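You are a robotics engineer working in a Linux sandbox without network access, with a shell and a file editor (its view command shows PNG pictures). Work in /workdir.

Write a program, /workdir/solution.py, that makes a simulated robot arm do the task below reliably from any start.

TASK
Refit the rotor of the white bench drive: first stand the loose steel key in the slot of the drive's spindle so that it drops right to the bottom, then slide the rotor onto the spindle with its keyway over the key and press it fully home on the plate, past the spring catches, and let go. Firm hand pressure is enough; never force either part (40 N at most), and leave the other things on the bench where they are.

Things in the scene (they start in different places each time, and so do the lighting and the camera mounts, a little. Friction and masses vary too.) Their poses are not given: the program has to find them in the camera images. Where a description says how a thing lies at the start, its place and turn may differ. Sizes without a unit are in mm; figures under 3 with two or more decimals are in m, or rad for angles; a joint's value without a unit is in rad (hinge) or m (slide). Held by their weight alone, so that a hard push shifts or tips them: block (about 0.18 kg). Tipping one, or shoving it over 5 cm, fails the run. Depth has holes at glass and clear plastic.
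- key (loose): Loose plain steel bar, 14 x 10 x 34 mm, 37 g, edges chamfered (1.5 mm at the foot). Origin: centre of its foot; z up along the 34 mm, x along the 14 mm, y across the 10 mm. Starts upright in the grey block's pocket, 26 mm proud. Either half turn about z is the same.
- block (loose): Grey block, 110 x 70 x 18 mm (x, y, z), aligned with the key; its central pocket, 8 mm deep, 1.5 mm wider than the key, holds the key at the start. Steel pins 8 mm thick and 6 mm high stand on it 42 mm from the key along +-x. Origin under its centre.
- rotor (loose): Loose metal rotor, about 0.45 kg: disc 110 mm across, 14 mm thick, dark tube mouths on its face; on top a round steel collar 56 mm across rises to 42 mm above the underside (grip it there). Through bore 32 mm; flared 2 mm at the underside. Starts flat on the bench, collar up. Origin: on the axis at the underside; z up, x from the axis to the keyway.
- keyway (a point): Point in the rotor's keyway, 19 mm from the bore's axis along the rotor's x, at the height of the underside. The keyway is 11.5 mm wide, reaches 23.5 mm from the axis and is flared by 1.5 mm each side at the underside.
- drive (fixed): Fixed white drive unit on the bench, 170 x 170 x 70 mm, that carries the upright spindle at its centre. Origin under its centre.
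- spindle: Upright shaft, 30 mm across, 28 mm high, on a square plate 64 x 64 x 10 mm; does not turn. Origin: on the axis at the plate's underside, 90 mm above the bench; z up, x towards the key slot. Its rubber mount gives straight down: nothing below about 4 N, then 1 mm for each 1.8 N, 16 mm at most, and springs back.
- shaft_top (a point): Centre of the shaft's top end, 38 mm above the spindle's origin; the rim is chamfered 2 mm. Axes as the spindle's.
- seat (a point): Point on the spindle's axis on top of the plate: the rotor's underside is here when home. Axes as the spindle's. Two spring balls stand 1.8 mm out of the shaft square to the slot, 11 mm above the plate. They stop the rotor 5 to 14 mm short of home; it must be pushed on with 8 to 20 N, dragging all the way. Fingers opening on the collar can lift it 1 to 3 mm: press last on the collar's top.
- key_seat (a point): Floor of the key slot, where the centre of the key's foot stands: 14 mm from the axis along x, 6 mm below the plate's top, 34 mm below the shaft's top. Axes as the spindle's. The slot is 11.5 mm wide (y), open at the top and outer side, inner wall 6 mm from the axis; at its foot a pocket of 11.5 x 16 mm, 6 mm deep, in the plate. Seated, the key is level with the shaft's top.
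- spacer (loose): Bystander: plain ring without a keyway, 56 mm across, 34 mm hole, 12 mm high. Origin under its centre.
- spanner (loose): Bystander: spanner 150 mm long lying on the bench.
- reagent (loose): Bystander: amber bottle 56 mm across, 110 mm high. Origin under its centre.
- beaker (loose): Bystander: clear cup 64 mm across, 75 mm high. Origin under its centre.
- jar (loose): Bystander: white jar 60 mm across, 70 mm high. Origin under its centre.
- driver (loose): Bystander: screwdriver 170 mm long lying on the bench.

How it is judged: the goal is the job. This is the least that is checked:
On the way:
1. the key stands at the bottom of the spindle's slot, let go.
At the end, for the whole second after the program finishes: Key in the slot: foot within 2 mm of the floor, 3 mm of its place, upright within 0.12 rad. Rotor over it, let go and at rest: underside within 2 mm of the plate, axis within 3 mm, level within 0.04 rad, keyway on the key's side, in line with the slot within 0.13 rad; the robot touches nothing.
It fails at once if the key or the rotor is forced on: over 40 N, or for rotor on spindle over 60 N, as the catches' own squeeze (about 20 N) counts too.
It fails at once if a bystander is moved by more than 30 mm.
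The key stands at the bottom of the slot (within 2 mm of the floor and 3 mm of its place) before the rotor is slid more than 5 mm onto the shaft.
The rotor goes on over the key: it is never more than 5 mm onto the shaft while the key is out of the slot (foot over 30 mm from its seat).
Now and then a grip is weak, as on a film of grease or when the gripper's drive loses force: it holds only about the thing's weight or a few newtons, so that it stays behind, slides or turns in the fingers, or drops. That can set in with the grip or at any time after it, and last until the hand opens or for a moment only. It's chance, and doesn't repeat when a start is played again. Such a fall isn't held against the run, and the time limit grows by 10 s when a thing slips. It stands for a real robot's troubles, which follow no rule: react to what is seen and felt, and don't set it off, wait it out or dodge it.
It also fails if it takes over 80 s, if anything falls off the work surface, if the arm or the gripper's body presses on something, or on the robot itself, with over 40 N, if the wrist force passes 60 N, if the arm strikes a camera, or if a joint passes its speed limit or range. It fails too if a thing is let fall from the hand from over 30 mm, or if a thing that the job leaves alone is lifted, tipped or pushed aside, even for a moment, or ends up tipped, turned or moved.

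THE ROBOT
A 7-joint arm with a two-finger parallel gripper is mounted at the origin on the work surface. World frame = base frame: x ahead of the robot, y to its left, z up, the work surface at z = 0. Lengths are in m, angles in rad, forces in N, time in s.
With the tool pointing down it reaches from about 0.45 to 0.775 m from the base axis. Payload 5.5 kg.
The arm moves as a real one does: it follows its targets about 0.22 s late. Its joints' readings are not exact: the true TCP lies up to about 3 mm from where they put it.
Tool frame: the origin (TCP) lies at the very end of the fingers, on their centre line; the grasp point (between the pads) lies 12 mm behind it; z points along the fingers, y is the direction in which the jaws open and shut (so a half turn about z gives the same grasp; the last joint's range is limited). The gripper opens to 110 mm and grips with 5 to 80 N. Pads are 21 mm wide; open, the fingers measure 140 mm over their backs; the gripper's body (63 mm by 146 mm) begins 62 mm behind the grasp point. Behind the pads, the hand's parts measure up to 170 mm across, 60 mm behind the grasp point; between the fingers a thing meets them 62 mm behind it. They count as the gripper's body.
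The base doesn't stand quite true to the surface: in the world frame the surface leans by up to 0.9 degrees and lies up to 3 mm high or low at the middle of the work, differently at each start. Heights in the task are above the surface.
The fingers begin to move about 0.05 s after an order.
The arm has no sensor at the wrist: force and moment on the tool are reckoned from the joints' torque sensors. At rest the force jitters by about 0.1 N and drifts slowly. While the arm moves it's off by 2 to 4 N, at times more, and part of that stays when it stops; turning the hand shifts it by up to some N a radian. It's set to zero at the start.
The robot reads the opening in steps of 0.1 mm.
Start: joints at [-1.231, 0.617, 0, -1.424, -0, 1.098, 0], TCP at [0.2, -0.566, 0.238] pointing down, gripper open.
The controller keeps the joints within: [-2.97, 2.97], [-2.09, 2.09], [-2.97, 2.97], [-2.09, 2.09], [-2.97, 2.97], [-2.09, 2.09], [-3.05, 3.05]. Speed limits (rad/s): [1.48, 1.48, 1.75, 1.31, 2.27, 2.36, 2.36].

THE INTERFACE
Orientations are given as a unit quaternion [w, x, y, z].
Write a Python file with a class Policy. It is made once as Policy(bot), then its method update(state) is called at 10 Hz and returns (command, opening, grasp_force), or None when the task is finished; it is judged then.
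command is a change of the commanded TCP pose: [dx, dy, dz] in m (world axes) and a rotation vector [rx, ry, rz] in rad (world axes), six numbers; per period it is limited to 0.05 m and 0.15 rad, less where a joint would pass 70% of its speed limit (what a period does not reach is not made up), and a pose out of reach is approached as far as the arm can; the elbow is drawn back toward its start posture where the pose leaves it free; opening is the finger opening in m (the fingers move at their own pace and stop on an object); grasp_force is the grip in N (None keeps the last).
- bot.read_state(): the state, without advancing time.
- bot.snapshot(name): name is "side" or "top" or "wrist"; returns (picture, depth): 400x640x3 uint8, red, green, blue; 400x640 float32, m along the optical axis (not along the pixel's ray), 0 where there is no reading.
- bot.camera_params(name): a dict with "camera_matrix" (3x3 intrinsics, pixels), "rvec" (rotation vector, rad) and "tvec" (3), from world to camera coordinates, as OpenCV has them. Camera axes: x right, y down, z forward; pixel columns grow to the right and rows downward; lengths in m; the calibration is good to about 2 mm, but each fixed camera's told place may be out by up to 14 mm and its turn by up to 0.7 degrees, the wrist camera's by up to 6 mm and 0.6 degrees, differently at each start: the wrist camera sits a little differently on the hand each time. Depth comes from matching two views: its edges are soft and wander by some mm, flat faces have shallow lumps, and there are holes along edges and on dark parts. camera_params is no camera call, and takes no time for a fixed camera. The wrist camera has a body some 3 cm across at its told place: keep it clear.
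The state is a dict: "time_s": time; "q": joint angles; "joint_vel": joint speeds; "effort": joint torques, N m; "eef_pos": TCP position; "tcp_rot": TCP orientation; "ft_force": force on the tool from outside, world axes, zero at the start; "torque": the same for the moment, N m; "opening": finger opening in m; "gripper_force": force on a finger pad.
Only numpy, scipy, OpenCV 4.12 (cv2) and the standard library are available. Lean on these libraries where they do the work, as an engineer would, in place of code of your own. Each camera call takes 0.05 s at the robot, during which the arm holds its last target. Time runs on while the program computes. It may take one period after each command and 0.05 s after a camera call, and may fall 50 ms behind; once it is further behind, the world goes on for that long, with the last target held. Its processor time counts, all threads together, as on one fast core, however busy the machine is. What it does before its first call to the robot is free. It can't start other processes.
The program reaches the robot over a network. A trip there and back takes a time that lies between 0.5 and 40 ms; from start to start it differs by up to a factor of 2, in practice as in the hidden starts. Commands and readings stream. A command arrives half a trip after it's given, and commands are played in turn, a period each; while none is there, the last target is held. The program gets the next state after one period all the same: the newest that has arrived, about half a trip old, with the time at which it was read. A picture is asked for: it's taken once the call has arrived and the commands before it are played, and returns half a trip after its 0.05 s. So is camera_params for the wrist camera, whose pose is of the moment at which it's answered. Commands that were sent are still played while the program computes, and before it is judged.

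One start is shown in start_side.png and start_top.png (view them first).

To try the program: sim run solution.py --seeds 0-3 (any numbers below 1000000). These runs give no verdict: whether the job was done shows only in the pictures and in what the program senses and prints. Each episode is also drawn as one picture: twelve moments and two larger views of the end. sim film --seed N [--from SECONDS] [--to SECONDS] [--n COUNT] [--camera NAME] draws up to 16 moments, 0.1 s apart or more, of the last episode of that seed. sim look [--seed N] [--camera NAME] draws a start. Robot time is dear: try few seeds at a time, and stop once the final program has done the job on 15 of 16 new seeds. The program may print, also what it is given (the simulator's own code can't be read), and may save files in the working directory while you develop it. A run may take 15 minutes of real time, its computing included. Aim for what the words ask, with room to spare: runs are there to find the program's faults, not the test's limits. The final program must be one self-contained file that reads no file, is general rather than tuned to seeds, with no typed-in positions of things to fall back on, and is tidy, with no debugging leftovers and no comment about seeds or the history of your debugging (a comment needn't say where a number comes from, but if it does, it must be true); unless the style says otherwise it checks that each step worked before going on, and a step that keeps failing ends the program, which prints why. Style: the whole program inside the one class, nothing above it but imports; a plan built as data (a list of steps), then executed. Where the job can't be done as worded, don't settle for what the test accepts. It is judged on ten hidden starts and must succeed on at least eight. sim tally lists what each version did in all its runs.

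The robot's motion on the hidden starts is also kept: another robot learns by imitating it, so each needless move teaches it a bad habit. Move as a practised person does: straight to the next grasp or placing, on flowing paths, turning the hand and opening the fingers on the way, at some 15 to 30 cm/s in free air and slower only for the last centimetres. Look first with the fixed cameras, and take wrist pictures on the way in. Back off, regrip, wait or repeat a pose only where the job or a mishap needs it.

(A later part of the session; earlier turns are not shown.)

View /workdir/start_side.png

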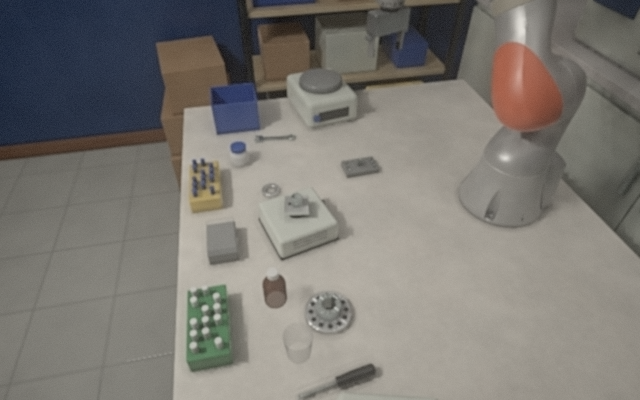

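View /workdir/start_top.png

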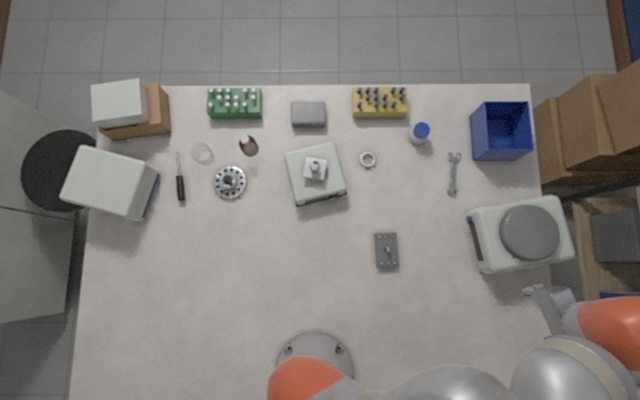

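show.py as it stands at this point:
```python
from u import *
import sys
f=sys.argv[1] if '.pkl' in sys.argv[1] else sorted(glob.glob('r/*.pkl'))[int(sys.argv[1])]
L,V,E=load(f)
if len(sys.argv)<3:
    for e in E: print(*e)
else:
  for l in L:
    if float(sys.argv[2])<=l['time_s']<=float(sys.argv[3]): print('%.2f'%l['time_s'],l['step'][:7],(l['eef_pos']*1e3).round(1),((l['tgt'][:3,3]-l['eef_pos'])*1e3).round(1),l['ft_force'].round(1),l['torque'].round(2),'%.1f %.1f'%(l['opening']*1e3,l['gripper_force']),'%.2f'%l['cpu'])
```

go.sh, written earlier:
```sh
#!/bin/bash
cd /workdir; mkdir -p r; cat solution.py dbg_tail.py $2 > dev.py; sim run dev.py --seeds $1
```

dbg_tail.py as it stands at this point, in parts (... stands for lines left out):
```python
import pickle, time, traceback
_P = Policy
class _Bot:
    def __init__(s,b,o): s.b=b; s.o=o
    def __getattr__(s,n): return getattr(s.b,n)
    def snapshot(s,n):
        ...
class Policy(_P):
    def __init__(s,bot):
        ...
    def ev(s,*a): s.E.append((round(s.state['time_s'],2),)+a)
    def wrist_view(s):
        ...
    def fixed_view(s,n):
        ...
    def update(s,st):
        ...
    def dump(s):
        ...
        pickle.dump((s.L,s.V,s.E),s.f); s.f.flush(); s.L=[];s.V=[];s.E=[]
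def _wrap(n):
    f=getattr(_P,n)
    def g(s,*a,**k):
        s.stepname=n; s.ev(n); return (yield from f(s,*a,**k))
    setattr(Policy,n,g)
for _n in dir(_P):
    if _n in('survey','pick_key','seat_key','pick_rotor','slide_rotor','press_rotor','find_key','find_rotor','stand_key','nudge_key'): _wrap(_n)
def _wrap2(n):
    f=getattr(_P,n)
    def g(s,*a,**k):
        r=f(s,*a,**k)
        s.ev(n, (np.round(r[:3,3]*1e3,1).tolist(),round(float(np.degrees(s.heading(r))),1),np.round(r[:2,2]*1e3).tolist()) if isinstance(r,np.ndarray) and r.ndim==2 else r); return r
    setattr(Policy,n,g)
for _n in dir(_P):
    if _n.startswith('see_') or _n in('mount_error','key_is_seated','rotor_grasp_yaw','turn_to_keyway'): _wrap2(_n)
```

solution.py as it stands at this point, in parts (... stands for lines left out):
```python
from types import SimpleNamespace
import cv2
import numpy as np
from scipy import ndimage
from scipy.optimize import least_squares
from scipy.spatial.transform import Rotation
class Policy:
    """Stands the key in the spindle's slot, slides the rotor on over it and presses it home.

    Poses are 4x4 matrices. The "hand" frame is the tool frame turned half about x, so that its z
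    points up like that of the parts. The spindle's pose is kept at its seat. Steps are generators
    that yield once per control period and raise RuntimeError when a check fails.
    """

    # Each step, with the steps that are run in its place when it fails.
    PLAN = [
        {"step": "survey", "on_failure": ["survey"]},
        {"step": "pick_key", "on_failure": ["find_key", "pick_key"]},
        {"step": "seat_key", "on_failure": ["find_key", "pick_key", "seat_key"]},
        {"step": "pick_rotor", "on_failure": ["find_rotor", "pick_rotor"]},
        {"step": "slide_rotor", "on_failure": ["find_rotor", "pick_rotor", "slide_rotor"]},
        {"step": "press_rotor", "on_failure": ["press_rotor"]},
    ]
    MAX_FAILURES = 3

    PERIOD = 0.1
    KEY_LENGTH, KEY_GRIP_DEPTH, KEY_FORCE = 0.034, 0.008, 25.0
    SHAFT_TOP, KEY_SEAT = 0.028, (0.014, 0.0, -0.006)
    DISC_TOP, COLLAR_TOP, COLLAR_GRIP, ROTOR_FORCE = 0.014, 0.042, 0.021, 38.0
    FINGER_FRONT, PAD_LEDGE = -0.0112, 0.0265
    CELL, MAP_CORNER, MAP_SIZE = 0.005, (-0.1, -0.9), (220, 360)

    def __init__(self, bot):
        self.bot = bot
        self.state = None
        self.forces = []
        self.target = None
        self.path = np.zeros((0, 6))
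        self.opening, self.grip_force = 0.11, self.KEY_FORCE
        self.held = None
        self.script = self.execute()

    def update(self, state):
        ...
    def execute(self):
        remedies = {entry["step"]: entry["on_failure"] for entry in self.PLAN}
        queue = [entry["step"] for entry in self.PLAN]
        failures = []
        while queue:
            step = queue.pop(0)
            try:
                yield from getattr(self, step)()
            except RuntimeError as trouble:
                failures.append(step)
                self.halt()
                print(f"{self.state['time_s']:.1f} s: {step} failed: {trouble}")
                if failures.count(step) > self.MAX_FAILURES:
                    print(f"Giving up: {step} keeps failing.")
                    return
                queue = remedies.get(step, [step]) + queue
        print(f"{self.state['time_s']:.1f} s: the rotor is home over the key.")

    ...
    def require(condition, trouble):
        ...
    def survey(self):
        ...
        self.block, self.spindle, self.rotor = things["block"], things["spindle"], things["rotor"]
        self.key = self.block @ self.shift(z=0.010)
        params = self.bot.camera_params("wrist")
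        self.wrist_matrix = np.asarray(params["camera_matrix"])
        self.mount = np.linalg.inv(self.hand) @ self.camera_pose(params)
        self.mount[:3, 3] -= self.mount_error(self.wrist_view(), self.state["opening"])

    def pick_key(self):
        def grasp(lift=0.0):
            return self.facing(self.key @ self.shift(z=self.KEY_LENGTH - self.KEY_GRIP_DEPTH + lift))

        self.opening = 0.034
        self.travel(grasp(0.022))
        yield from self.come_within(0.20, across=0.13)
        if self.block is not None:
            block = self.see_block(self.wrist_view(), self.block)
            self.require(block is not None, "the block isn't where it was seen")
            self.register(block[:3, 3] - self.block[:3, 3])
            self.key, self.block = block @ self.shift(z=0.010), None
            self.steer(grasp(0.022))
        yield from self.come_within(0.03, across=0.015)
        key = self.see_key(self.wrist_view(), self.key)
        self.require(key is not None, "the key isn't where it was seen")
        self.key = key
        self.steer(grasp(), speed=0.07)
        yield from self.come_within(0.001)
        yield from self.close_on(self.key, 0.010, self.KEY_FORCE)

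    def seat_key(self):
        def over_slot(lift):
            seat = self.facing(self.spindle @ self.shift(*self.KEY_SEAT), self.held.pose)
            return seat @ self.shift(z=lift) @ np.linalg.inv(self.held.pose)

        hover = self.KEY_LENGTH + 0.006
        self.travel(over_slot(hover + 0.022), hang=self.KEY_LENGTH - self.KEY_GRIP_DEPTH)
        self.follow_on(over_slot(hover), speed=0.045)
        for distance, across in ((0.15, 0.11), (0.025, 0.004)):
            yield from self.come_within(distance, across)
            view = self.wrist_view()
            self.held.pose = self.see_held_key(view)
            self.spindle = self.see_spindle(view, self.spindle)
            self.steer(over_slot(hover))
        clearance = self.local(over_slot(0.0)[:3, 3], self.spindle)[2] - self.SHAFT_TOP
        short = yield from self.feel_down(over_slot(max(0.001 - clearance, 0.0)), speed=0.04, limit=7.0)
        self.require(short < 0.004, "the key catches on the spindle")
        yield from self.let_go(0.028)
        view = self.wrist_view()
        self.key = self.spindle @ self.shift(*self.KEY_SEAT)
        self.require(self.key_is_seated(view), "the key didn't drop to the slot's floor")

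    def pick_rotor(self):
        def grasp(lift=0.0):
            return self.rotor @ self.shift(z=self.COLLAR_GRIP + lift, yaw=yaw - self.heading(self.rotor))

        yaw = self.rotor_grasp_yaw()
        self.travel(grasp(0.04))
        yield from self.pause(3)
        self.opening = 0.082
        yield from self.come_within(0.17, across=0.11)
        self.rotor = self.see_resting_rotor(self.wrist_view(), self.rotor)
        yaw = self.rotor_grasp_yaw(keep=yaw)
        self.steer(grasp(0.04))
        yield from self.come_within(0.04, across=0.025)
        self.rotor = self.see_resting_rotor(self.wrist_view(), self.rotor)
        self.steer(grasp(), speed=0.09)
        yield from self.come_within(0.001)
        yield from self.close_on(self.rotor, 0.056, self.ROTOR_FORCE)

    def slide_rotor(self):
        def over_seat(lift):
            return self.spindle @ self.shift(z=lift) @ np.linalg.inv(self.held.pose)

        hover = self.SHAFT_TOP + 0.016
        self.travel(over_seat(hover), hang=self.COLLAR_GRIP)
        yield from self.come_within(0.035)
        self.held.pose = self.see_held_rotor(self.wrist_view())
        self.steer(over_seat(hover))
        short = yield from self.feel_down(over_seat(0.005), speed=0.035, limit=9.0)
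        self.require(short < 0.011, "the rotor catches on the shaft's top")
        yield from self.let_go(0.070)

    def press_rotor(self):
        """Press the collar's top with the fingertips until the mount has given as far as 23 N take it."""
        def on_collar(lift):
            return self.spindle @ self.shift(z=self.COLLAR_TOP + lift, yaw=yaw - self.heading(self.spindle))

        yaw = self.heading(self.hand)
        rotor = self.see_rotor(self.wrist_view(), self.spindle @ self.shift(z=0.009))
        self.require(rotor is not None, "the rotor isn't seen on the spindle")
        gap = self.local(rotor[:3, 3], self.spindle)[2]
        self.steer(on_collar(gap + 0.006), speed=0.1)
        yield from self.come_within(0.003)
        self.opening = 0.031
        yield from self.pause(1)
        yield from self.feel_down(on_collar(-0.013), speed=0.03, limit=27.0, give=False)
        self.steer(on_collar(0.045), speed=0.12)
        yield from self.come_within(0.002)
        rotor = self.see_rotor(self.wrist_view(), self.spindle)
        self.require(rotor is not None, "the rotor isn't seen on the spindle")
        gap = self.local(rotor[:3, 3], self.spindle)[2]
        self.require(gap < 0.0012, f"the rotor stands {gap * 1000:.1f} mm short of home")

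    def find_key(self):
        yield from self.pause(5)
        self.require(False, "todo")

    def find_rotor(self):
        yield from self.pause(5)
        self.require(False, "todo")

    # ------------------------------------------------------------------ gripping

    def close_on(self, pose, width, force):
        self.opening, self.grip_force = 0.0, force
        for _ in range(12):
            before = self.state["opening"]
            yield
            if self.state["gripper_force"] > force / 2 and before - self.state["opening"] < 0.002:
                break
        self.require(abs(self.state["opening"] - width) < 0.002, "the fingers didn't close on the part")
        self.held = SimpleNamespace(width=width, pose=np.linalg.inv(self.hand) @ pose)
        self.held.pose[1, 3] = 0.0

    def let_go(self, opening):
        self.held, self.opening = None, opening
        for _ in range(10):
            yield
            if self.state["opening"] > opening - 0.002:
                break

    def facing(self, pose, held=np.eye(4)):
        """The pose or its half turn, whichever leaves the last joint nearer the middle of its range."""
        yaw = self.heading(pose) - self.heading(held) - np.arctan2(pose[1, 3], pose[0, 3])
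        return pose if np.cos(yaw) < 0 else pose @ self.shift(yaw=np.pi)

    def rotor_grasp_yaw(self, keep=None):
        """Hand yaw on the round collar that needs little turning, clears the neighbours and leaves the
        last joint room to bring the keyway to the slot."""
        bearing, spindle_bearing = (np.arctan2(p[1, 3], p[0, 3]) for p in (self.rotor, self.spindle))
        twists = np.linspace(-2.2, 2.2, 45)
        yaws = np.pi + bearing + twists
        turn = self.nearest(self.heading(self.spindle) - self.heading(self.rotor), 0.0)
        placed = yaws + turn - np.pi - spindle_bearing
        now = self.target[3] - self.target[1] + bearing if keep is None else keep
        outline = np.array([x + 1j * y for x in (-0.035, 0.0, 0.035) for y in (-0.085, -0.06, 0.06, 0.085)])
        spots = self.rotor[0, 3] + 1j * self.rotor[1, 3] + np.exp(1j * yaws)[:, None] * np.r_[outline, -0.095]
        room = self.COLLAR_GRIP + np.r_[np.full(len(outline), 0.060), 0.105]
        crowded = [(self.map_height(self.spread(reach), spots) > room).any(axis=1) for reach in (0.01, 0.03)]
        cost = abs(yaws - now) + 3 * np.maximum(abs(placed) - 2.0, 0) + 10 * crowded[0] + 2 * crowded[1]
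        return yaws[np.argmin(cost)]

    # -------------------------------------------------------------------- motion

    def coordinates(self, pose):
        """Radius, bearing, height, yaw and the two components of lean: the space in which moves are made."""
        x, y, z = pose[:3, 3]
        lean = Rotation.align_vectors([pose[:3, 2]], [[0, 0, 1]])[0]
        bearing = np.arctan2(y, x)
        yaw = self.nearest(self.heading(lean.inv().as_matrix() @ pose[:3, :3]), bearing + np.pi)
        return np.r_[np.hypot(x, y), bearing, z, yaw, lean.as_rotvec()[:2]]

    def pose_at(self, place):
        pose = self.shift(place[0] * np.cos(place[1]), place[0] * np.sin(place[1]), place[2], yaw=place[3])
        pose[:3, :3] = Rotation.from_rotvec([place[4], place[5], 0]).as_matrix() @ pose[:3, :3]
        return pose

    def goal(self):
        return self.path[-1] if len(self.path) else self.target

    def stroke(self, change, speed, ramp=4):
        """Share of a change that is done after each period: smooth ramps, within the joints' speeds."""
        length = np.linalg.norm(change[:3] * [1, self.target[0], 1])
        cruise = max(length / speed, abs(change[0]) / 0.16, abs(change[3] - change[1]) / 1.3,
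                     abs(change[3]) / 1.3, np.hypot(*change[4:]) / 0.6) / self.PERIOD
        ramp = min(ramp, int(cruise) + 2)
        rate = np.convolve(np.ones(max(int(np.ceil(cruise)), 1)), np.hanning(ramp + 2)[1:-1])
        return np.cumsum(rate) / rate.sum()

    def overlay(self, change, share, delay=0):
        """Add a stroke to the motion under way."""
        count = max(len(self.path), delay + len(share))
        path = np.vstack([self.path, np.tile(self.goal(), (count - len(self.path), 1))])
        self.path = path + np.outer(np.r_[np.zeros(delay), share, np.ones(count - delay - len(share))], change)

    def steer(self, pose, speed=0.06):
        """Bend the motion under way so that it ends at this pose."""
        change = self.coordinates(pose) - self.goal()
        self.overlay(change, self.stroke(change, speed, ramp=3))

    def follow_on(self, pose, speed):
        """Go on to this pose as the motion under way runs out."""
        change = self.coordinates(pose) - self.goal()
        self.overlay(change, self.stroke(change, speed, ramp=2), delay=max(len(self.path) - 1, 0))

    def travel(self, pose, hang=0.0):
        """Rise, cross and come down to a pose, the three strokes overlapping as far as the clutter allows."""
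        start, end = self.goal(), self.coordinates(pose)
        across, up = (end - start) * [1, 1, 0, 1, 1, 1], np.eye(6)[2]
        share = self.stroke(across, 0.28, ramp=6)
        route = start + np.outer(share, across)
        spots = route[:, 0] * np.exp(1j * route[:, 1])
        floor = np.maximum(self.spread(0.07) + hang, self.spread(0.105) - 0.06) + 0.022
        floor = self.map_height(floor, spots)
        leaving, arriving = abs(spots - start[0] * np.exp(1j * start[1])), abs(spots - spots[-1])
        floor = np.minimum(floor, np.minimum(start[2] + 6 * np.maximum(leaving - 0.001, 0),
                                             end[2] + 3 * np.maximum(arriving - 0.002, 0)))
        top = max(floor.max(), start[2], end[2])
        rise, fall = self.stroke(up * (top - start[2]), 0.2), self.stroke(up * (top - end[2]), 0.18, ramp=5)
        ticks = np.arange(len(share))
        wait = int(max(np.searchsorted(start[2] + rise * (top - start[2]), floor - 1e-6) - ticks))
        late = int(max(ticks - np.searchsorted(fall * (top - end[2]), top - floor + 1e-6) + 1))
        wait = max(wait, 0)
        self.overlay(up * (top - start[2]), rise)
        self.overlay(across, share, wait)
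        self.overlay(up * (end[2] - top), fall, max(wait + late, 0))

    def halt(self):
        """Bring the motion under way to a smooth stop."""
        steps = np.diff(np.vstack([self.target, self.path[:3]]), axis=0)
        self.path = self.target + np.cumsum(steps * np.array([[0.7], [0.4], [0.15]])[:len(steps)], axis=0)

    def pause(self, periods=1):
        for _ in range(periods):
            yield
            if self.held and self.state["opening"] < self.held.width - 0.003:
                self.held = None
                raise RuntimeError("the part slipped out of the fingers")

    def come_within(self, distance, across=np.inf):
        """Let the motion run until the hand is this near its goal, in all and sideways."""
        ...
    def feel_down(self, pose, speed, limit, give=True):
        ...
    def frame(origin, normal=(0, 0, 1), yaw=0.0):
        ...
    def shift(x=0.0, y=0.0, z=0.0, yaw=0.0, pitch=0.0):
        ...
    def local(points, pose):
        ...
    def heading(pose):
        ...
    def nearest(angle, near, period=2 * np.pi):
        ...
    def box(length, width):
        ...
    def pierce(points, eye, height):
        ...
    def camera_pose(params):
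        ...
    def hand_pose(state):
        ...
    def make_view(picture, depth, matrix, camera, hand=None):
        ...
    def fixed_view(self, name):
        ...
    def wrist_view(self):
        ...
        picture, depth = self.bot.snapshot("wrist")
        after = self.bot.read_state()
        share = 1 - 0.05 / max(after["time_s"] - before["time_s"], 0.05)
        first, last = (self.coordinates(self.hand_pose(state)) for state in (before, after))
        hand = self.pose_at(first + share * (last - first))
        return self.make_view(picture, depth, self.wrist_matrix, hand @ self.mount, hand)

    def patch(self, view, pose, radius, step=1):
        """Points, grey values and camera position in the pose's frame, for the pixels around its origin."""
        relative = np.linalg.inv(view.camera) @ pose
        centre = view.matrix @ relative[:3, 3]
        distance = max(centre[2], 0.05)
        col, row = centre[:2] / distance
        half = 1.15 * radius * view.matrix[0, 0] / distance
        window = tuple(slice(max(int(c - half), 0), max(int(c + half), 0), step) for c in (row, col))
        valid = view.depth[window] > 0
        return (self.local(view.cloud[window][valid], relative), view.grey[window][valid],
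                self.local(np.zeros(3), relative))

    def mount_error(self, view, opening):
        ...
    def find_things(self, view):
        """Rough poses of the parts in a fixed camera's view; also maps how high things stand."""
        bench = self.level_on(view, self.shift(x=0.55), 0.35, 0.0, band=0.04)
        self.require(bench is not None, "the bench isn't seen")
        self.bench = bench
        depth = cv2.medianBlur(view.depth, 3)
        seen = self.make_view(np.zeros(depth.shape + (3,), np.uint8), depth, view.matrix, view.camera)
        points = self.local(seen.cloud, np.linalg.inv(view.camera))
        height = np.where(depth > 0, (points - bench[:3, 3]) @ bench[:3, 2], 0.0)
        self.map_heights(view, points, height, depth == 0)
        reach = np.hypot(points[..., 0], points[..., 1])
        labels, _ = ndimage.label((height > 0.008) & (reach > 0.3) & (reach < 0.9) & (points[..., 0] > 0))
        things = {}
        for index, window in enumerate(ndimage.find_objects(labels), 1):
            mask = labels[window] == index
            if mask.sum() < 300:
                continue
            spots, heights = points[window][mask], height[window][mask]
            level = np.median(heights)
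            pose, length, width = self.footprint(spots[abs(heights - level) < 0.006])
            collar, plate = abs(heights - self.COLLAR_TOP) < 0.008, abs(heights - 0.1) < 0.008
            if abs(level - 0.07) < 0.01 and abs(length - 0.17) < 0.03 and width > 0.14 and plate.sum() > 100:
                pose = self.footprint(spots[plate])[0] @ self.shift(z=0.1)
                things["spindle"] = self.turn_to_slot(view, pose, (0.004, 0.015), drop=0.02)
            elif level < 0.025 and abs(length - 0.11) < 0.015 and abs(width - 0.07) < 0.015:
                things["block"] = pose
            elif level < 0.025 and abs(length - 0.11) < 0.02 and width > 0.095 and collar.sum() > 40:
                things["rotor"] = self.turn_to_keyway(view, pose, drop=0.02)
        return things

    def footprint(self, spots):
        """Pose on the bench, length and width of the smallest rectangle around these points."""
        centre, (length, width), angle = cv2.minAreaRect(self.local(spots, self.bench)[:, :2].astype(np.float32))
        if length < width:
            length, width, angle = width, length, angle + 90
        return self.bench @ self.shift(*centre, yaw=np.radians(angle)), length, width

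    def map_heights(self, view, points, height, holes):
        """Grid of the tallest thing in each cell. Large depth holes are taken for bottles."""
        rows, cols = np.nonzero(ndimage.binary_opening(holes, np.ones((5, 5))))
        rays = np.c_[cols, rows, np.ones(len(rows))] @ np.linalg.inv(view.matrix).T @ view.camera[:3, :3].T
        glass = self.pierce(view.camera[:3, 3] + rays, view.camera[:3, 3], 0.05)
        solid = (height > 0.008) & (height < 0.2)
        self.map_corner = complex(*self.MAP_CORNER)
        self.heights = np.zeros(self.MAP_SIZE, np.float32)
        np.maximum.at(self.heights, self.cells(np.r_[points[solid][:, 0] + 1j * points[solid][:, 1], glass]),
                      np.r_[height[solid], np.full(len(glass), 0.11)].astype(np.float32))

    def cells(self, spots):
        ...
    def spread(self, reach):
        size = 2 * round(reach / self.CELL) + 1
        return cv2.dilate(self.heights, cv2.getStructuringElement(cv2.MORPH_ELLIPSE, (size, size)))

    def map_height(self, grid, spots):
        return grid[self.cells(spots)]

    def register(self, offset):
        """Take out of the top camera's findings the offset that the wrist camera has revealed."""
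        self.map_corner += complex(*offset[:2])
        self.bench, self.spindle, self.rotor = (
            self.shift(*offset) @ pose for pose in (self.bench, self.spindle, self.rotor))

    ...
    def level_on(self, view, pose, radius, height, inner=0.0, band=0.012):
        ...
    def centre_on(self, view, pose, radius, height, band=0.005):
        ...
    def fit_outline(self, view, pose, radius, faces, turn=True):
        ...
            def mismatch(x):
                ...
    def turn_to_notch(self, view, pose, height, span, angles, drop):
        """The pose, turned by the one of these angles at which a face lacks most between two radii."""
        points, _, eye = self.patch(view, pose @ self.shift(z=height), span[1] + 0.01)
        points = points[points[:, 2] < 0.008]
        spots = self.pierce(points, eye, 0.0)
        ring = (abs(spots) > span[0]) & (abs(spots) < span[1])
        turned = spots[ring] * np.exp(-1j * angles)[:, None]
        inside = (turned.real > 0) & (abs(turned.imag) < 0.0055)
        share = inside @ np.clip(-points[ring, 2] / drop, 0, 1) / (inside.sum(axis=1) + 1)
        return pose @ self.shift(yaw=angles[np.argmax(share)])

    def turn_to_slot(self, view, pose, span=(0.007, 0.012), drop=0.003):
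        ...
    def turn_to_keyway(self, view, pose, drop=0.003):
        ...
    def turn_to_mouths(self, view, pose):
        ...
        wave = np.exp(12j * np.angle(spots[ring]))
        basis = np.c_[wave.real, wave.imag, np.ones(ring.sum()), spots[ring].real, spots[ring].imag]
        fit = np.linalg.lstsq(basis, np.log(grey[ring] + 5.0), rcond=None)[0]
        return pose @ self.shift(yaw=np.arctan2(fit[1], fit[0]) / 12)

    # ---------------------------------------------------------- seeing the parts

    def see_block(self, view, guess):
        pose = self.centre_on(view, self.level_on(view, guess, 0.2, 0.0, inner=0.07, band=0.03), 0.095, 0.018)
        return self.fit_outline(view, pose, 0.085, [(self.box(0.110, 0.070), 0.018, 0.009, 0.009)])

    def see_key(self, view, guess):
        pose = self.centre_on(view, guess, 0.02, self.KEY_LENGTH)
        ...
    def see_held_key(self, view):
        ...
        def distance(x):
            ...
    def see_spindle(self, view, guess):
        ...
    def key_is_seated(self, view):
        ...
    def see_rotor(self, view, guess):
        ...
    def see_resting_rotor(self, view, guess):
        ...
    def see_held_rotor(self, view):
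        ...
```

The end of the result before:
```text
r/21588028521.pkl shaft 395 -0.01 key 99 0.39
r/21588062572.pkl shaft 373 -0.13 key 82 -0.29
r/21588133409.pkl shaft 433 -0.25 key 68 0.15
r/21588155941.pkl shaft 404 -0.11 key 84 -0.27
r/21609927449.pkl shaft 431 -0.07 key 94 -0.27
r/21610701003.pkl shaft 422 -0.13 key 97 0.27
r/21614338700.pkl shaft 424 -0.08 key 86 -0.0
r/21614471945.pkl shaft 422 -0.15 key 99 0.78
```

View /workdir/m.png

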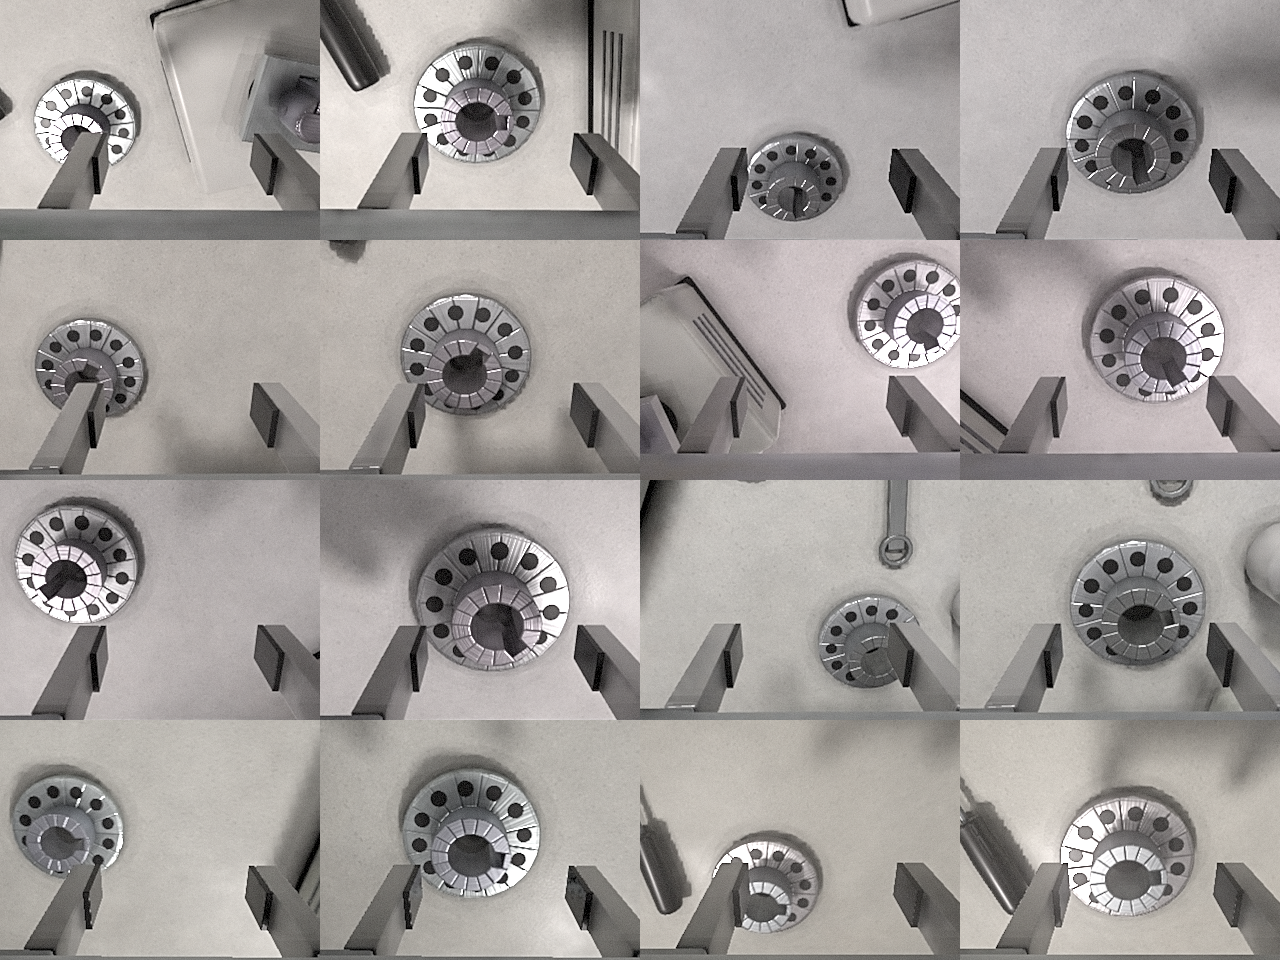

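```bash
cd /workdir; cp solution.py v1.py; python3 - <<'E'
s=open('solution.py').read()
def R(a,b):
    global s
    assert s.count(a)>=1,a
    s=s.replace(a,b)
def between(a,b,new):
    global s
    i=s.index(a);j=s.index(b,i);s=s[:i]+new+s[j:]
between("    # Each step, with","    PERIOD",'''    # Each step, with the steps that are run in its place when it fails.
    PLAN = [
        {"step": "survey", "on_failure": ["survey"]},
        {"step": "pick_key", "on_failure": ["find_key", "stand_key", "pick_key"]},
        {"step": "carry_key", "on_failure": ["set_down", "find_key", "stand_key", "pick_key", "carry_key"]},
        {"step": "insert_key", "on_failure": ["carry_key", "insert_key"]},
        {"step": "pick_rotor", "on_failure": ["find_rotor", "pick_rotor"]},
        {"step": "carry_rotor", "on_failure": ["set_down", "find_rotor", "pick_rotor", "carry_rotor"]},
        {"step": "slide_rotor", "on_failure": ["carry_rotor", "slide_rotor"]},
        {"step": "press_rotor", "on_failure": ["press_rotor"]},
    ]
    # Steps that are run only after a mishap.
    REMEDIES = [
        {"step": "set_down", "on_failure": ["set_down"]},
        {"step": "find_key", "on_failure": ["find_key"]},
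        {"step": "stand_key", "on_failure": ["set_down", "find_key", "stand_key"]},
        {"step": "find_rotor", "on_failure": ["find_rotor"]},
    ]
    MAX_FAILURES = 3

''')
R("KEY_LENGTH, KEY_GRIP_DEPTH, KEY_FORCE = 0.034, 0.008, 25.0","KEY_LENGTH, KEY_GRIP_DEPTH, KEY_FORCE, LIGHT_FORCE = 0.034, 0.008, 25.0, 10.0")
R("    CELL, MAP_CORNER, MAP_SIZE = 0.005, (-0.1, -0.9), (220, 360)\n",'''    # Points of the gripper's body, the wrist camera and the wrist, in the hand frame.
    HAND_OUTLINE = np.array([(x, y, 0.072) for x in (-0.032, 0.032) for y in np.linspace(-0.085, 0.085, 7)]
                            + [(-0.1, y, 0.12) for y in (-0.025, 0.005)]
                            + [(x, y, z) for x in (-0.07, 0.07) for y in (-0.06, 0.0, 0.06) for z in (0.2, 0.27)])
''')
R("""        self.held = None
        self.script""","""        self.held = None
        self.fallen_key = None
        self.fitted = set()
        self.script""")
R("for entry in self.PLAN}","for entry in self.PLAN + self.REMEDIES}")
R("""            step = queue.pop(0)
""","""            step = queue.pop(0)
            if step.split("_")[-1] in self.fitted and step != "press_rotor":
                continue
""")
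R("remedies.get(step, [step])","remedies[step]")
between("    def pick_key(self)","    # -------------------------------------------------------------------- motion",'''    def pick_key(self):
        def grasp(lift=0.0):
            return self.facing(self.key @ self.shift(z=self.KEY_LENGTH - self.KEY_GRIP_DEPTH + lift))

        self.opening = 0.034
        self.travel(grasp(0.022))
        if self.block is not None:
            yield from self.come_within(0.20, across=0.13)
            block = yield from self.look(self.see_block, "the block isn't where it was seen")
            self.register(block[:3, 3] - self.block[:3, 3])
            self.key, self.block = block @ self.shift(z=0.010), None
            self.steer(grasp(0.022))
        yield from self.come_within(0.03, across=0.015)
        self.key = yield from self.look(self.see_key, "the key isn't where it was seen")
        self.steer(grasp(), speed=0.07)
        yield from self.come_within(0.0012)
        yield from self.close_on("key", self.key, 0.010, self.KEY_FORCE)

    def carry_key(self):
        self.require(self.held, "the key isn't in the hand")
        hover = self.KEY_LENGTH + 0.006
        self.travel(self.key_over_slot(hover + 0.022), hang=self.KEY_LENGTH - self.KEY_GRIP_DEPTH)
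        self.follow_on(self.key_over_slot(hover), speed=0.045)
        yield from self.pause(min(len(self.path) - 4, 6))
        for distance, across in ((0.15, 0.11), (0.025, 0.004)):
            yield from self.come_within(distance, across)
            self.spindle = yield from self.look(self.see_spindle, "the spindle isn't where it was seen")
            pose = self.see_held_key(self.view)
            self.require(pose is not None, "the key isn't seen in the fingers")
            self.held.pose = pose
            self.require(abs(pose[0, 2]) < 0.25, "the key has turned in the fingers")
            self.steer(self.key_over_slot(hover))

    def insert_key(self):
        """Lower the key into the slot until the fingertips are just above the shaft, and let it drop home."""
        self.require(self.held, "the key isn't in the hand")
        tips = self.local(self.key_over_slot(0.0)[:3, 3], self.spindle)[2] - 0.0105 * abs(self.held.pose[0, 2])
        lift = max(self.SHAFT_TOP + 0.0008 - tips, 0.0)
        short = yield from self.feel_down(self.key_over_slot(lift), speed=0.04, limit=7.0)
        self.require(short < 0.004, "the key catches on the spindle")
        yield from self.let_go(0.028)
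        self.key = self.spindle @ self.shift(*self.KEY_SEAT)
        yield from self.look(self.see_key_seated, "the key didn't drop to the slot's floor", tries=2)

    def pick_rotor(self):
        def grasp(lift=0.0):
            return self.rotor @ self.shift(z=self.COLLAR_GRIP + lift, yaw=yaw - self.heading(self.rotor))

        yaw = self.rotor_grasp_yaw()
        self.travel(grasp(0.04))
        yield from self.pause(3)
        self.opening = 0.082
        yield from self.come_within(0.15, across=0.08)
        self.rotor = yield from self.look(self.see_resting_rotor, "the rotor isn't where it was seen")
        self.steer(grasp(0.04))
        yield from self.come_within(0.04, across=0.025)
        self.rotor = yield from self.look(self.see_keyway, "the keyway isn't seen")
        yaw = self.rotor_grasp_yaw(keep=yaw)
        self.steer(grasp(), speed=0.09)
        yield from self.come_within(0.0012)
        yield from self.close_on("rotor", self.rotor, 0.056, self.ROTOR_FORCE)

    def carry_rotor(self):
        self.require(self.held, "the rotor isn't in the hand")
        hover = self.SHAFT_TOP + 0.016
        self.travel(self.rotor_over_seat(hover), hang=self.COLLAR_GRIP)
        yield from self.pause(min(len(self.path), 6))
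        yield from self.come_within(0.035)
        self.held.pose = yield from self.look(self.see_held_rotor, "the rotor isn't seen in the fingers")
        self.require(self.held.pose[2, 2] > np.cos(0.2), "the rotor has turned in the fingers")
        self.steer(self.rotor_over_seat(hover))

    def slide_rotor(self):
        """Slide the rotor down the shaft, over the key and onto the catches, and let go."""
        self.require(self.held, "the rotor isn't in the hand")
        short = yield from self.feel_down(self.rotor_over_seat(0.005), speed=0.035, limit=9.0)
        self.require(short < 0.011, "the rotor catches on the top of the shaft or key")
        yield from self.let_go(0.070)

    def press_rotor(self):
        """Press the collar's top with the fingertips until the mount has given 14 mm, which takes 25 N."""
        def on_collar(lift):
            return self.spindle @ self.shift(z=self.COLLAR_TOP + lift, yaw=yaw - self.heading(self.spindle))

        yaw = self.heading(self.hand)
        gap = yield from self.look(self.see_rotor_gap, "the rotor isn't seen on the spindle")
        self.steer(on_collar(gap + 0.006), speed=0.1)
        yield from self.come_within(0.003)
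        self.opening = 0.031
        yield from self.pause()
        yield from self.feel_down(on_collar(-0.014), speed=0.03, limit=27.0, give=False)
        self.steer(on_collar(0.045), speed=0.12)
        yield from self.come_within(0.003)
        gap = yield from self.look(self.see_rotor_gap, "the rotor isn't seen on the spindle")
        self.require(gap < 0.0013, f"the rotor stands {gap * 1000:.1f} mm short of home")

    # ------------------------------------------------------------ after a mishap

    def set_down(self):
        """Put a badly held part down on a free piece of bench, so that it can be gripped afresh."""
        if self.held:
            spot = self.free_spot() @ self.shift(yaw=-np.pi / 2)
            if self.held.name == "key":
                spot = self.facing(self.key @ np.linalg.inv(self.key) @ spot, self.held.pose)
            else:
                spot = spot @ self.shift(yaw=self.heading(self.held.pose) + np.pi)
            yield from self.lay_at(spot)
            yield from self.let_go(self.state["opening"] + 0.024)

    def find_key(self):
        """Look for the key: seated, standing or lying."""
        self.opening, self.fallen_key, self.block = 0.034, None, None
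        yield from self.search(self.see_lost_key, self.key, "the key isn't seen anywhere")

    def stand_key(self):
        """Stand a fallen key on its foot: lay it in the clear, grip it leaning one way, lean the other."""
        if self.fallen_key is None:
            return
        self.travel(self.facing(self.fallen_key.pose @ self.shift(z=0.035)))
        yield from self.come_within(0.002)
        key = yield from self.look(self.see_fallen_key, "the fallen key isn't where it was seen")
        yield from self.pause(10)
        self.require(False, "todo")

    def find_rotor(self):
        self.opening = 0.082
        yield from self.search(self.see_lost_rotor, self.rotor, "the rotor isn't seen lying collar up")

    def search(self, see, origin, trouble):
        """Look from where the hand is, then from above that place, the part's last place and the drive."""
        yield from self.pause(4)
        if see(self.wrist_view()):
            return
        for place in (self.hand.copy(), origin, self.spindle):
            bearing = np.arctan2(place[1, 3], place[0, 3])
            self.travel(self.frame((*place[:2, 3], 0.2), yaw=bearing + np.pi))
            yield from self.come_within(0.01)
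            if see(self.wrist_view()):
                return
        raise RuntimeError(trouble)

    def free_spot(self):
        """The nearest place on the bench with room for a leaning hand; its x runs round the base."""
        spots = [self.bench @ self.shift(radius * np.cos(bearing) - self.bench[0, 3],
                                         radius * np.sin(bearing) - self.bench[1, 3], yaw=bearing - np.pi / 2)
                 for radius in (0.48, 0.52) for bearing in np.linspace(-1.1, 1.1, 23)]
        grid, wide = self.spread(self.map, 0.02), self.spread(self.map, 0.07)

        def cost(spot):
            room = min(self.clearance(grid, spot @ self.shift(z=0.01, pitch=pitch, yaw=yaw))
                       for pitch in (-np.pi / 4, np.pi / 4) for yaw in (0, np.pi))
            taken = self.height_at(wide, np.array(complex(*spot[:2, 3]))) > 0
            return np.linalg.norm(spot[:2, 3] - self.hand[:2, 3]) + 10 * taken + 100 * max(0.012 - room, 0)

        return min(spots, key=cost)

    def lay_at(self, pose):
        """Bring the held part to rest at a pose on the bench, gripping so lightly that it can't be forced."""
        self.travel(pose @ self.shift(z=0.025) @ np.linalg.inv(self.held.pose), hang=0.035)
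        yield from self.come_within(0.004)
        level = self.level_on(self.wrist_view(), pose, 0.15, 0.0, inner=0.06)
        self.grip_force = self.LIGHT_FORCE
        pose = (pose if level is None else level) @ self.shift(z=0.001)
        yield from self.feel_down(pose @ np.linalg.inv(self.held.pose), speed=0.04, limit=6.0, give=False)
        setattr(self, self.held.name, pose)

    # ------------------------------------------------------------------ gripping

    def close_on(self, name, pose, width, force):
        self.opening, self.grip_force = 0.0, force
        for _ in range(8):
            before = self.state["opening"]
            yield
            if self.state["gripper_force"] > force / 2 and before - self.state["opening"] < 0.002:
                break
        self.require(abs(self.state["opening"] - width) < 0.002, f"the fingers didn't close on the {name}")
        self.require(self.state["gripper_force"] > force / 2, f"the grip on the {name} is weak")
        self.held = SimpleNamespace(name=name, width=width, pose=np.linalg.inv(self.hand) @ pose)

    def let_go(self, opening):
        self.held, self.opening = None, opening
        for _ in range(10):
            yield
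            if self.state["opening"] > opening - 0.002:
                break

    def facing(self, pose, held=np.eye(4)):
        """The pose or its half turn, whichever leaves the last joint nearer the middle of its range."""
        yaw = self.heading(pose) - self.heading(held) - np.arctan2(pose[1, 3], pose[0, 3])
        return pose if np.cos(yaw) < 0 else pose @ self.shift(yaw=np.pi)

    def key_over_slot(self, lift):
        """The hand's pose that has the held key this far above its seat."""
        return (self.facing(self.spindle @ self.shift(*self.KEY_SEAT), self.held.pose)
                @ self.shift(z=lift) @ np.linalg.inv(self.held.pose))

    def rotor_over_seat(self, lift):
        """The hand's pose that has the held rotor this far above its seat."""
        return self.spindle @ self.shift(z=lift) @ np.linalg.inv(self.held.pose)

    def rotor_grasp_yaw(self, keep=None):
        """Hand yaw on the round collar that needs little turning, clears the neighbours and leaves the
        last joint room to bring the keyway to the slot."""
        bearing, spindle_bearing = (np.arctan2(pose[1, 3], pose[0, 3]) for pose in (self.rotor, self.spindle))
        yaws = np.pi + bearing + np.linspace(-2.2, 2.2, 45)
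        turn = self.nearest(self.heading(self.spindle) - self.heading(self.rotor), 0.0)
        twist = abs(yaws + turn - np.pi - spindle_bearing)
        if keep is None:
            cost = abs(yaws - (self.target[3] - self.target[1] + bearing)) + 3 * np.maximum(twist - 2.0, 0)
        else:
            cost = abs(yaws - keep) + 3 * np.maximum(twist - 2.6, 0)
        grasps = [self.shift(*self.rotor[:3, 3] + [0, 0, self.COLLAR_GRIP], yaw=yaw) for yaw in yaws]
        for reach, penalty in ((0.01, 10), (0.03, 2)):
            grid = self.spread(self.map, reach)
            cost += [penalty * (self.clearance(grid, grasp) < 0.012) for grasp in grasps]
        return yaws[np.argmin(cost)]

''')
R("""        floor = np.maximum(self.spread(0.07) + hang, self.spread(0.105) - 0.06) + 0.022
        floor = self.map_height(floor, spots)
""","""        floor = 0.022 + np.maximum(self.height_at(self.spread(self.map, 0.07), spots) + hang,
                                   self.height_at(self.spread(self.map, 0.105), spots) - 0.06)
""")
R("""                self.held = None
                raise RuntimeError("the part slipped out of the fingers")""","""                name, self.held = self.held.name, None
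                raise RuntimeError(f"the {name} slipped out of the fingers")""")
R("""    def patch(self, view""","""    def look(self, see, trouble, tries=3):
        \"\"\"What `see` makes of a wrist picture; if nothing, of further ones as the hand moves on.\"\"\"
        for attempt in range(tries):
            yield from self.pause(2 if attempt else 0)
            self.view = self.wrist_view()
            found = see(self.view)
            if found is not None:
                return found
        raise RuntimeError(trouble)

    def patch(self, view""")
R("""        self.map_heights(view, points, height, depth == 0)
""","""        self.map = self.map_bench(view, points, height, depth == 0)
""")
R("""self.turn_to_slot(view, pose, (0.004, 0.015), drop=0.02)""","""self.turn_to_slot(view, pose, (0.004, 0.015), drop=0.02)[0]""")
R("""self.turn_to_keyway(view, pose, drop=0.02)""","""self.turn_to_keyway(view, pose, drop=0.02)[0]""")
between("    def map_heights(","    def register(",'''    def map_bench(self, view, points, height, holes):
        """Height grid of everything on the bench. Large holes in the depth are taken for bottles."""
        rows, cols = np.nonzero(ndimage.binary_opening(holes, np.ones((5, 5))))
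        rays = np.c_[cols, rows, np.ones(len(rows))] @ np.linalg.inv(view.matrix).T @ view.camera[:3, :3].T
        glass = self.pierce(view.camera[:3, 3] + rays, view.camera[:3, 3], 0.05)
        solid = (height > 0.008) & (height < 0.2)
        return self.height_grid(np.r_[points[solid][:, 0] + 1j * points[solid][:, 1], glass],
                                np.r_[height[solid], np.full(len(glass), 0.11)], 0.5 + 0j, 0.005, 320)

    def height_grid(self, spots, heights, centre, cell, size):
        """Square grid holding the greatest height in each cell; places are complex numbers."""
        grid = SimpleNamespace(corner=centre - cell * size / 2 * (1 + 1j), cell=cell,
                               z=np.zeros((size, size), np.float32))
        np.maximum.at(grid.z, self.cells(grid, spots), heights.astype(np.float32))
        return grid

    @staticmethod
    def cells(grid, spots):
        index = (spots - grid.corner) / grid.cell
        return tuple(np.clip(part.astype(int), 0, len(grid.z) - 1) for part in (index.real, index.imag))

    @staticmethod
    def spread(grid, reach):
        disc = cv2.getStructuringElement(cv2.MORPH_ELLIPSE, (2 * round(reach / grid.cell) + 1,) * 2)
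        return SimpleNamespace(corner=grid.corner, cell=grid.cell, z=cv2.dilate(grid.z, disc))

    def height_at(self, grid, spots):
        return grid.z[self.cells(grid, spots)]

    def clearance(self, grid, hand):
        """How high above the grid the hand's body, camera and wrist stay in this pose."""
        points = self.HAND_OUTLINE @ hand[:3, :3].T + hand[:3, 3]
        return np.min(self.local(points, self.bench)[:, 2] - self.height_at(grid, points[:, 0] + 1j * points[:, 1]))

''')
R("self.map_corner += ","self.map.corner += ")
R('''"""The pose, turned by the one of these angles at which a face lacks most between two radii."""''','''"""The pose, turned to that angle at which a face lacks most between two radii, and the share it lacks."""''')
R("inside.sum(axis=1) + 1)","inside.sum(axis=1) + 0.4 * inside.sum(axis=1).max(initial=1) * 0.25 + 1)")
R("return pose @ self.shift(yaw=angles[np.argmax(share)])","return pose @ self.shift(yaw=angles[np.argmax(share)]), share.max()")
i=s.index("    def see_block(")
s=s[:i]+'''    # Each see_ method returns None if the picture doesn't show what it looks for.

    def see_block(self, view):
        pose = self.centre_on(view, self.level_on(view, self.block, 0.2, 0.0, inner=0.07, band=0.03), 0.095, 0.018)
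        return self.fit_outline(view, pose, 0.085, [(self.box(0.110, 0.070), 0.018, 0.009, 0.009)])

    def see_key(self, view):
        pose = self.centre_on(view, self.key, 0.02, self.KEY_LENGTH)
        return self.fit_outline(view, pose, 0.035, [(self.box(0.014, 0.010), self.KEY_LENGTH, 0.005, 0.005)], False)

    def see_held_key(self, view):
        """The key's pose in the hand, from its top and front faces as seen between the fingers."""
        points = self.patch(view, view.hand, 0.04)[0]
        points = points[(abs(points[:, 1]) < 0.003) & (abs(points[:, 0]) < 0.03) & (abs(points[:, 2] + 0.005) < 0.028)]
        if len(points) < 60:
            return None
        spots, section = points[:, 0] + 1j * points[:, 2], self.box(0.014, self.KEY_LENGTH)

        def distance(x):
            """x: the key's centre in mm, and its pitch in 0.05 rad."""
            return 1e3 * section((spots - complex(x[0], x[1]) * 1e-3) * np.exp(0.05j * x[2]))

        middle = 1e3 * self.held.pose @ [0, 0, self.KEY_LENGTH / 2, 1]
        x = [middle[0], middle[2], 0.0]
        for scale in (2.0, 0.5):
            x = least_squares(distance, x, loss="cauchy", f_scale=scale, xtol=1e-3, ftol=1e-4).x
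        if np.mean(abs(distance(x)) < 1.0) < 0.6:
            return None
        return self.shift(x[0] * 1e-3, 0, x[1] * 1e-3, pitch=0.05 * x[2]) @ self.shift(z=-self.KEY_LENGTH / 2)

    def see_spindle(self, view):
        pose = self.centre_on(view, self.level_on(view, self.spindle, 0.22, -0.1, inner=0.11, band=0.02), 0.065, 0.0)
        pose = self.fit_outline(view, pose, 0.06, [(self.box(0.064, 0.064), 0.0, 0.010, 0.015)])
        if pose is None:
            return None
        turned, share = self.turn_to_slot(view, pose)
        return turned if share > 0.6 else pose

    def see_key_seated(self, view):
        """True if the key's top is level with the shaft's. Also takes the spindle's height anew."""
        x, y, z = self.patch(view, self.spindle, 0.045)[0].T
        plate = (abs(x) < 0.029) & (abs(abs(y) - 0.023) < 0.006) & (abs(z) < 0.004)
        top = (abs(x - self.KEY_SEAT[0]) < 0.005) & (abs(y) < 0.003) & (z > 0.015)
        if min(plate.sum(), top.sum()) < 15:
            return None
        if np.mean(abs(z[top] - np.median(z[plate]) - self.SHAFT_TOP) < 0.002) < 0.6:
            return None
        self.spindle = self.spindle @ self.shift(z=np.median(z[plate]))
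        return True

    def see_rotor(self, view, guess):
        """The rotor's pose, keeping the guess's turn."""
        if guess is None:
            return None
        pose = self.level_on(view, guess, 0.05, self.DISC_TOP, inner=0.032, band=0.02)
        pose = self.fit_outline(view, pose, 0.075, turn=False, faces=[
            (lambda p: abs(p) - 0.055, self.DISC_TOP, 0.007, 0.007),
            (lambda p: abs(p) - 0.028, self.COLLAR_TOP, 0.014, 0.014)])
        return None if pose is None else self.level_on(view, pose, 0.052, self.DISC_TOP, inner=0.031, band=0.005)

    def see_resting_rotor(self, view):
        return self.see_rotor(view, self.centre_on(view, self.rotor, 0.05, self.COLLAR_TOP, band=0.012))

    def see_keyway(self, view):
        """The resting rotor's pose with its true turn."""
        pose = self.see_resting_rotor(view)
        if pose is None:
            return None
        pose, share = self.turn_to_keyway(view, pose)
        return self.turn_to_mouths(view, pose) if share > 0.6 else None

    def see_held_rotor(self, view):
        """The rotor's pose in the hand."""
        pose = self.see_rotor(view, view.hand @ self.held.pose)
        if pose is None:
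            return None
        turned, share = self.turn_to_keyway(view, pose)
        return np.linalg.inv(view.hand) @ self.turn_to_mouths(view, turned if share > 0.7 else pose)

    def see_rotor_gap(self, view):
        """How far the rotor on the shaft is from home."""
        pose = self.see_rotor(view, self.spindle @ self.shift(z=0.005))
        if pose is None:
            return None
        offset = self.local(pose[:3, 3], self.spindle)
        return offset[2] if np.hypot(*offset[:2]) < 0.005 else None

    def raised_things(self, view, size):
        """Things narrower than this size that stand out of the bench or of what they rest on.

        Yields the points of each one's top and how high that stands out.
        """
        bench = self.level_on(view, self.shift(*view.hand[:2, 3]), 0.25, 0.0, band=0.02)
        if bench is None:
            return
        points = self.patch(view, bench, 0.5)[0]
        world = self.local(points, np.linalg.inv(bench))
        own = self.local(world, view.hand)
        keep = (np.abs(points[:, :2]).max(axis=1) < 0.25) & ((own[:, 2] < -0.003) | (own[:, 0] < -0.04))
        world, heights = world[keep], points[keep, 2]
        spots = world[:, 0] + 1j * world[:, 1]
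        grid = self.height_grid(spots, heights, complex(*view.hand[:2, 3]), 0.002, 260)
        filled = ndimage.grey_closing(grid.z, 3)
        rise = filled - ndimage.grey_opening(filled, int(size / grid.cell))
        labels, count = ndimage.label(rise > 0.008)
        cells = self.cells(grid, spots)
        owner, proud = labels[cells], heights - (filled - rise)[cells]
        for label in np.flatnonzero(np.bincount(owner, minlength=count + 1)[1:] > 40) + 1:
            mine = np.flatnonzero(owner == label)
            top = np.percentile(proud[mine], 85)
            yield world[mine[proud[mine] > top - 0.003]], top, bench

    def see_lost_key(self, view):
        """True if the key is found, in the slot, standing or fallen; notes which and where."""
        if self.see_key_seated(view):
            self.fitted.add("key")
            return True
        for points, top, bench in self.raised_things(view, 0.022):
            pose, length, width = self.footprint(points, bench)
            pose = pose @ self.shift(z=np.median(self.local(points, pose)[:, 2]))
            if top > 0.022 and top < 0.038 and abs(length - 0.014) < 0.005 and abs(width - 0.010) < 0.004:
                self.key = pose @ self.shift(z=-self.KEY_LENGTH)
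                return True
            if top < 0.017 and abs(length - self.KEY_LENGTH) < 0.005 and abs(width + top - 0.024) < 0.005:
                self.fallen_key = SimpleNamespace(pose=pose, width=0.014 if top < 0.012 else 0.010)
                return True
        return None

    def see_fallen_key(self, view):
        return True

    def see_lost_rotor(self, view):
        """True if the rotor is found collar up; notes where, and whether that is on the shaft."""
        gap = self.see_rotor_gap(view)
        if gap is not None and gap < 0.018:
            self.fitted.add("rotor")
            return True
        guesses = [self.rotor]
        for points, top, bench in self.raised_things(view, 0.064):
            pose, length, _ = self.footprint(points, bench)
            if 0.02 < top < 0.045 and 0.03 < length < 0.065:
                guesses.append(pose @ self.shift(z=np.median(self.local(points, pose)[:, 2]) - self.COLLAR_TOP))
        for guess in guesses:
            pose = self.see_rotor(view, self.see_rotor(view, guess))
            if pose is not None:
                self.rotor = self.turn_to_keyway(view, pose)[0]
                return True
        return None
'''
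R("inside.sum(axis=1) + 0.4 * inside.sum(axis=1).max(initial=1) * 0.25 + 1)","np.maximum(count, 0.6 * count.max()) + 1)")
R("        share = inside @","        count = inside.sum(axis=1)\n        share = inside @")
R("self.facing(self.key @ np.linalg.inv(self.key) @ spot, self.held.pose)","self.facing(spot, self.held.pose)")
R("def footprint(self, spots):","def footprint(self, spots, bench):")
R("self.local(spots, self.bench)[:, :2].astype","self.local(spots, bench)[:, :2].astype")
R("return self.bench @ self.shift(*centre","return bench @ self.shift(*centre")
R("self.footprint(spots[abs(heights - level) < 0.006])","self.footprint(spots[abs(heights - level) < 0.006], bench)")
R("self.footprint(spots[plate])","self.footprint(spots[plate], bench)")
open('solution.py','w').write(s)
s=open('dbg_tail.py').read()
R("in('survey','pick_key','seat_key',","in('survey','pick_key','carry_key','insert_key','carry_rotor','set_down',")
R("        s.ev(n, (np","        o=r\n        if isinstance(r,tuple): s.ev(n+'_share',round(float(r[1]),2)); r=r[0]\n        s.ev(n, (np")
R("else r); return r","else r); return o")
R("'turn_to_keyway')","'turn_to_keyway','turn_to_slot','free_spot')")
open('dbg_tail.py','w').write(s)
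E
cat > inj.py <<'E'

_D = Policy
class Policy(_D):
    """Development only: opens the fingers briefly at a chosen moment, to test the recoveries."""
    def update(s, st):
        r = super().update(st)
        if r is None: return r
        if not hasattr(s,'k'):
            s.k=0; s.case=CASES[int(abs(s.spindle[0,3])*1e5)%len(CASES)]; print('inject',s.case)
        step,tick,dur,extra=s.case
        if s.stepname==step or 0<s.k-tick<dur: 
            s.k+=1
            if 0<=s.k-tick-1<dur:
                if s.k==tick+1: s.w=st['opening']
                return r[0], s.w+extra, r[2]
        return r
E
mk(){ (cat inj.py; echo "CASES=$1") > inj_c.py; }; mk "[('carry_key',6,2,.004),('carry_key',8,2,.004),('carry_key',7,2,.004)]"
sed -i 's/yield from self.pause(10)/yield from self.pause(10); self.MAX_FAILURES = 0/' solution.py
./go.sh 10-13 inj_c.py; for i in 1 2 3 4; do python3 show.py -$i | tail -12; done
```

```text
seed 10: ran (11.33 s, 0.06 s of it while the program computed)
  peaks (forces smoothed over 0.04 s; joint_speed as a share of its limit): {'wrist_N': 3.61, 'joint_speed': 0.43}
  printed:
    /workdir/r/21834980287.pkl
    inject ('carry_key', 6, 2, 0.004)
    6.9 s: carry_key failed: the key slipped out of the fingers
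    10.0 s: stand_key failed: todo
    Giving up: stand_key keeps failing.
seed 11: ran (11.93 s, 0.06 s of it while the program computed)
  peaks (forces smoothed over 0.04 s; joint_speed as a share of its limit): {'wrist_N': 2.68, 'joint_speed': 0.39}
  printed:
    /workdir/r/21834980288.pkl
    inject ('carry_key', 8, 2, 0.004)
    7.2 s: carry_key failed: the key slipped out of the fingers
    10.6 s: stand_key failed: todo
    Giving up: stand_key keeps failing.
seed 12: ran (12.64 s, 0.11 s of it while the program computed)
  peaks (forces smoothed over 0.04 s; joint_speed as a share of its limit): {'wrist_N': 2.58, 'joint_speed': 0.39}
  printed:
    /workdir/r/21834980351.pkl
    inject ('carry_key', 6, 2, 0.004)
    6.9 s: carry_key failed: the key slipped out of the fingers
    11.3 s: stand_key failed: todo
    Giving up: stand_key keeps failing.
seed 13: ran (13.02 s)
  peaks (forces smoothed over 0.04 s; joint_speed as a share of its limit): {'wrist_N': 3.71, 'joint_speed': 0.41}
  printed:
    /workdir/r/21834980485.pkl
    inject ('carry_key', 6, 2, 0.004)
    7.0 s: carry_key failed: the key slipped out of the fingers
    9.0 s: pick_key failed: the key isn't where it was seen
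    11.7 s: stand_key failed: todo
    Giving up: stand_key keeps failing.
seed 10 drawn, picture: /workdir/pics/film_20_10.png
seed 11 drawn, picture: /workdir/pics/film_20_11.png
seed 12 drawn, picture: /workdir/pics/film_20_12.png
seed 13 drawn, picture: /workdir/pics/film_20_13.png
4 run
7.44 see_key_seated None
7.44 see_lost_key True
7.44 stand_key
7.44 pick_key
8.5 see_key None
8.77 see_key None
9.03 see_key None
9.03 find_key
9.48 see_key_seated None
9.48 see_lost_key True
9.48 stand_key
10.65 see_fallen_key True
0.0 pick_key
4.22 see_block ([527.6, 366.3, -0.3], 11.8, [-8.0, 7.0])
4.67 see_key ([527.7, 366.5, 9.1], 11.8, [-8.0, 7.0])
5.94 carry_key
6.94 set_down
6.94 find_key
7.34 see_key_seated None
7.34 see_lost_key None
8.56 see_key_seated None
8.56 see_lost_key True
8.56 stand_key
10.27 see_fallen_key True
0.0 turn_to_slot ([496.0, -116.3, 96.6], -37.7, [1.0, 9.0])
0.0 mount_error [ 0.0046  0.0025 -0.0005]
0.0 pick_key
4.33 see_block ([496.7, 364.9, -6.7], 33.8, [-7.0, 18.0])
4.79 see_key ([498.3, 364.0, 5.5], 33.8, [-7.0, 18.0])
5.95 carry_key
7.15 set_down
7.15 find_key
7.55 see_key_seated None
7.55 see_lost_key True
7.55 stand_key
9.57 see_fallen_key True
0.0 turn_to_keyway ([500.2, -285.5, -4.3], 70.0, [14.0, -14.0])
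0.0 mount_error [ 0.0034 -0.0029 -0.0021]
0.0 pick_key
4.12 see_block ([412.0, 292.7, 4.3], 25.9, [13.0, -7.0])
4.68 see_key ([414.2, 290.8, 15.2], 25.9, [13.0, -7.0])
5.94 carry_key
6.94 set_down
6.94 find_key
7.34 see_key_seated None
7.34 see_lost_key True
7.34 stand_key
8.96 see_fallen_key True
```

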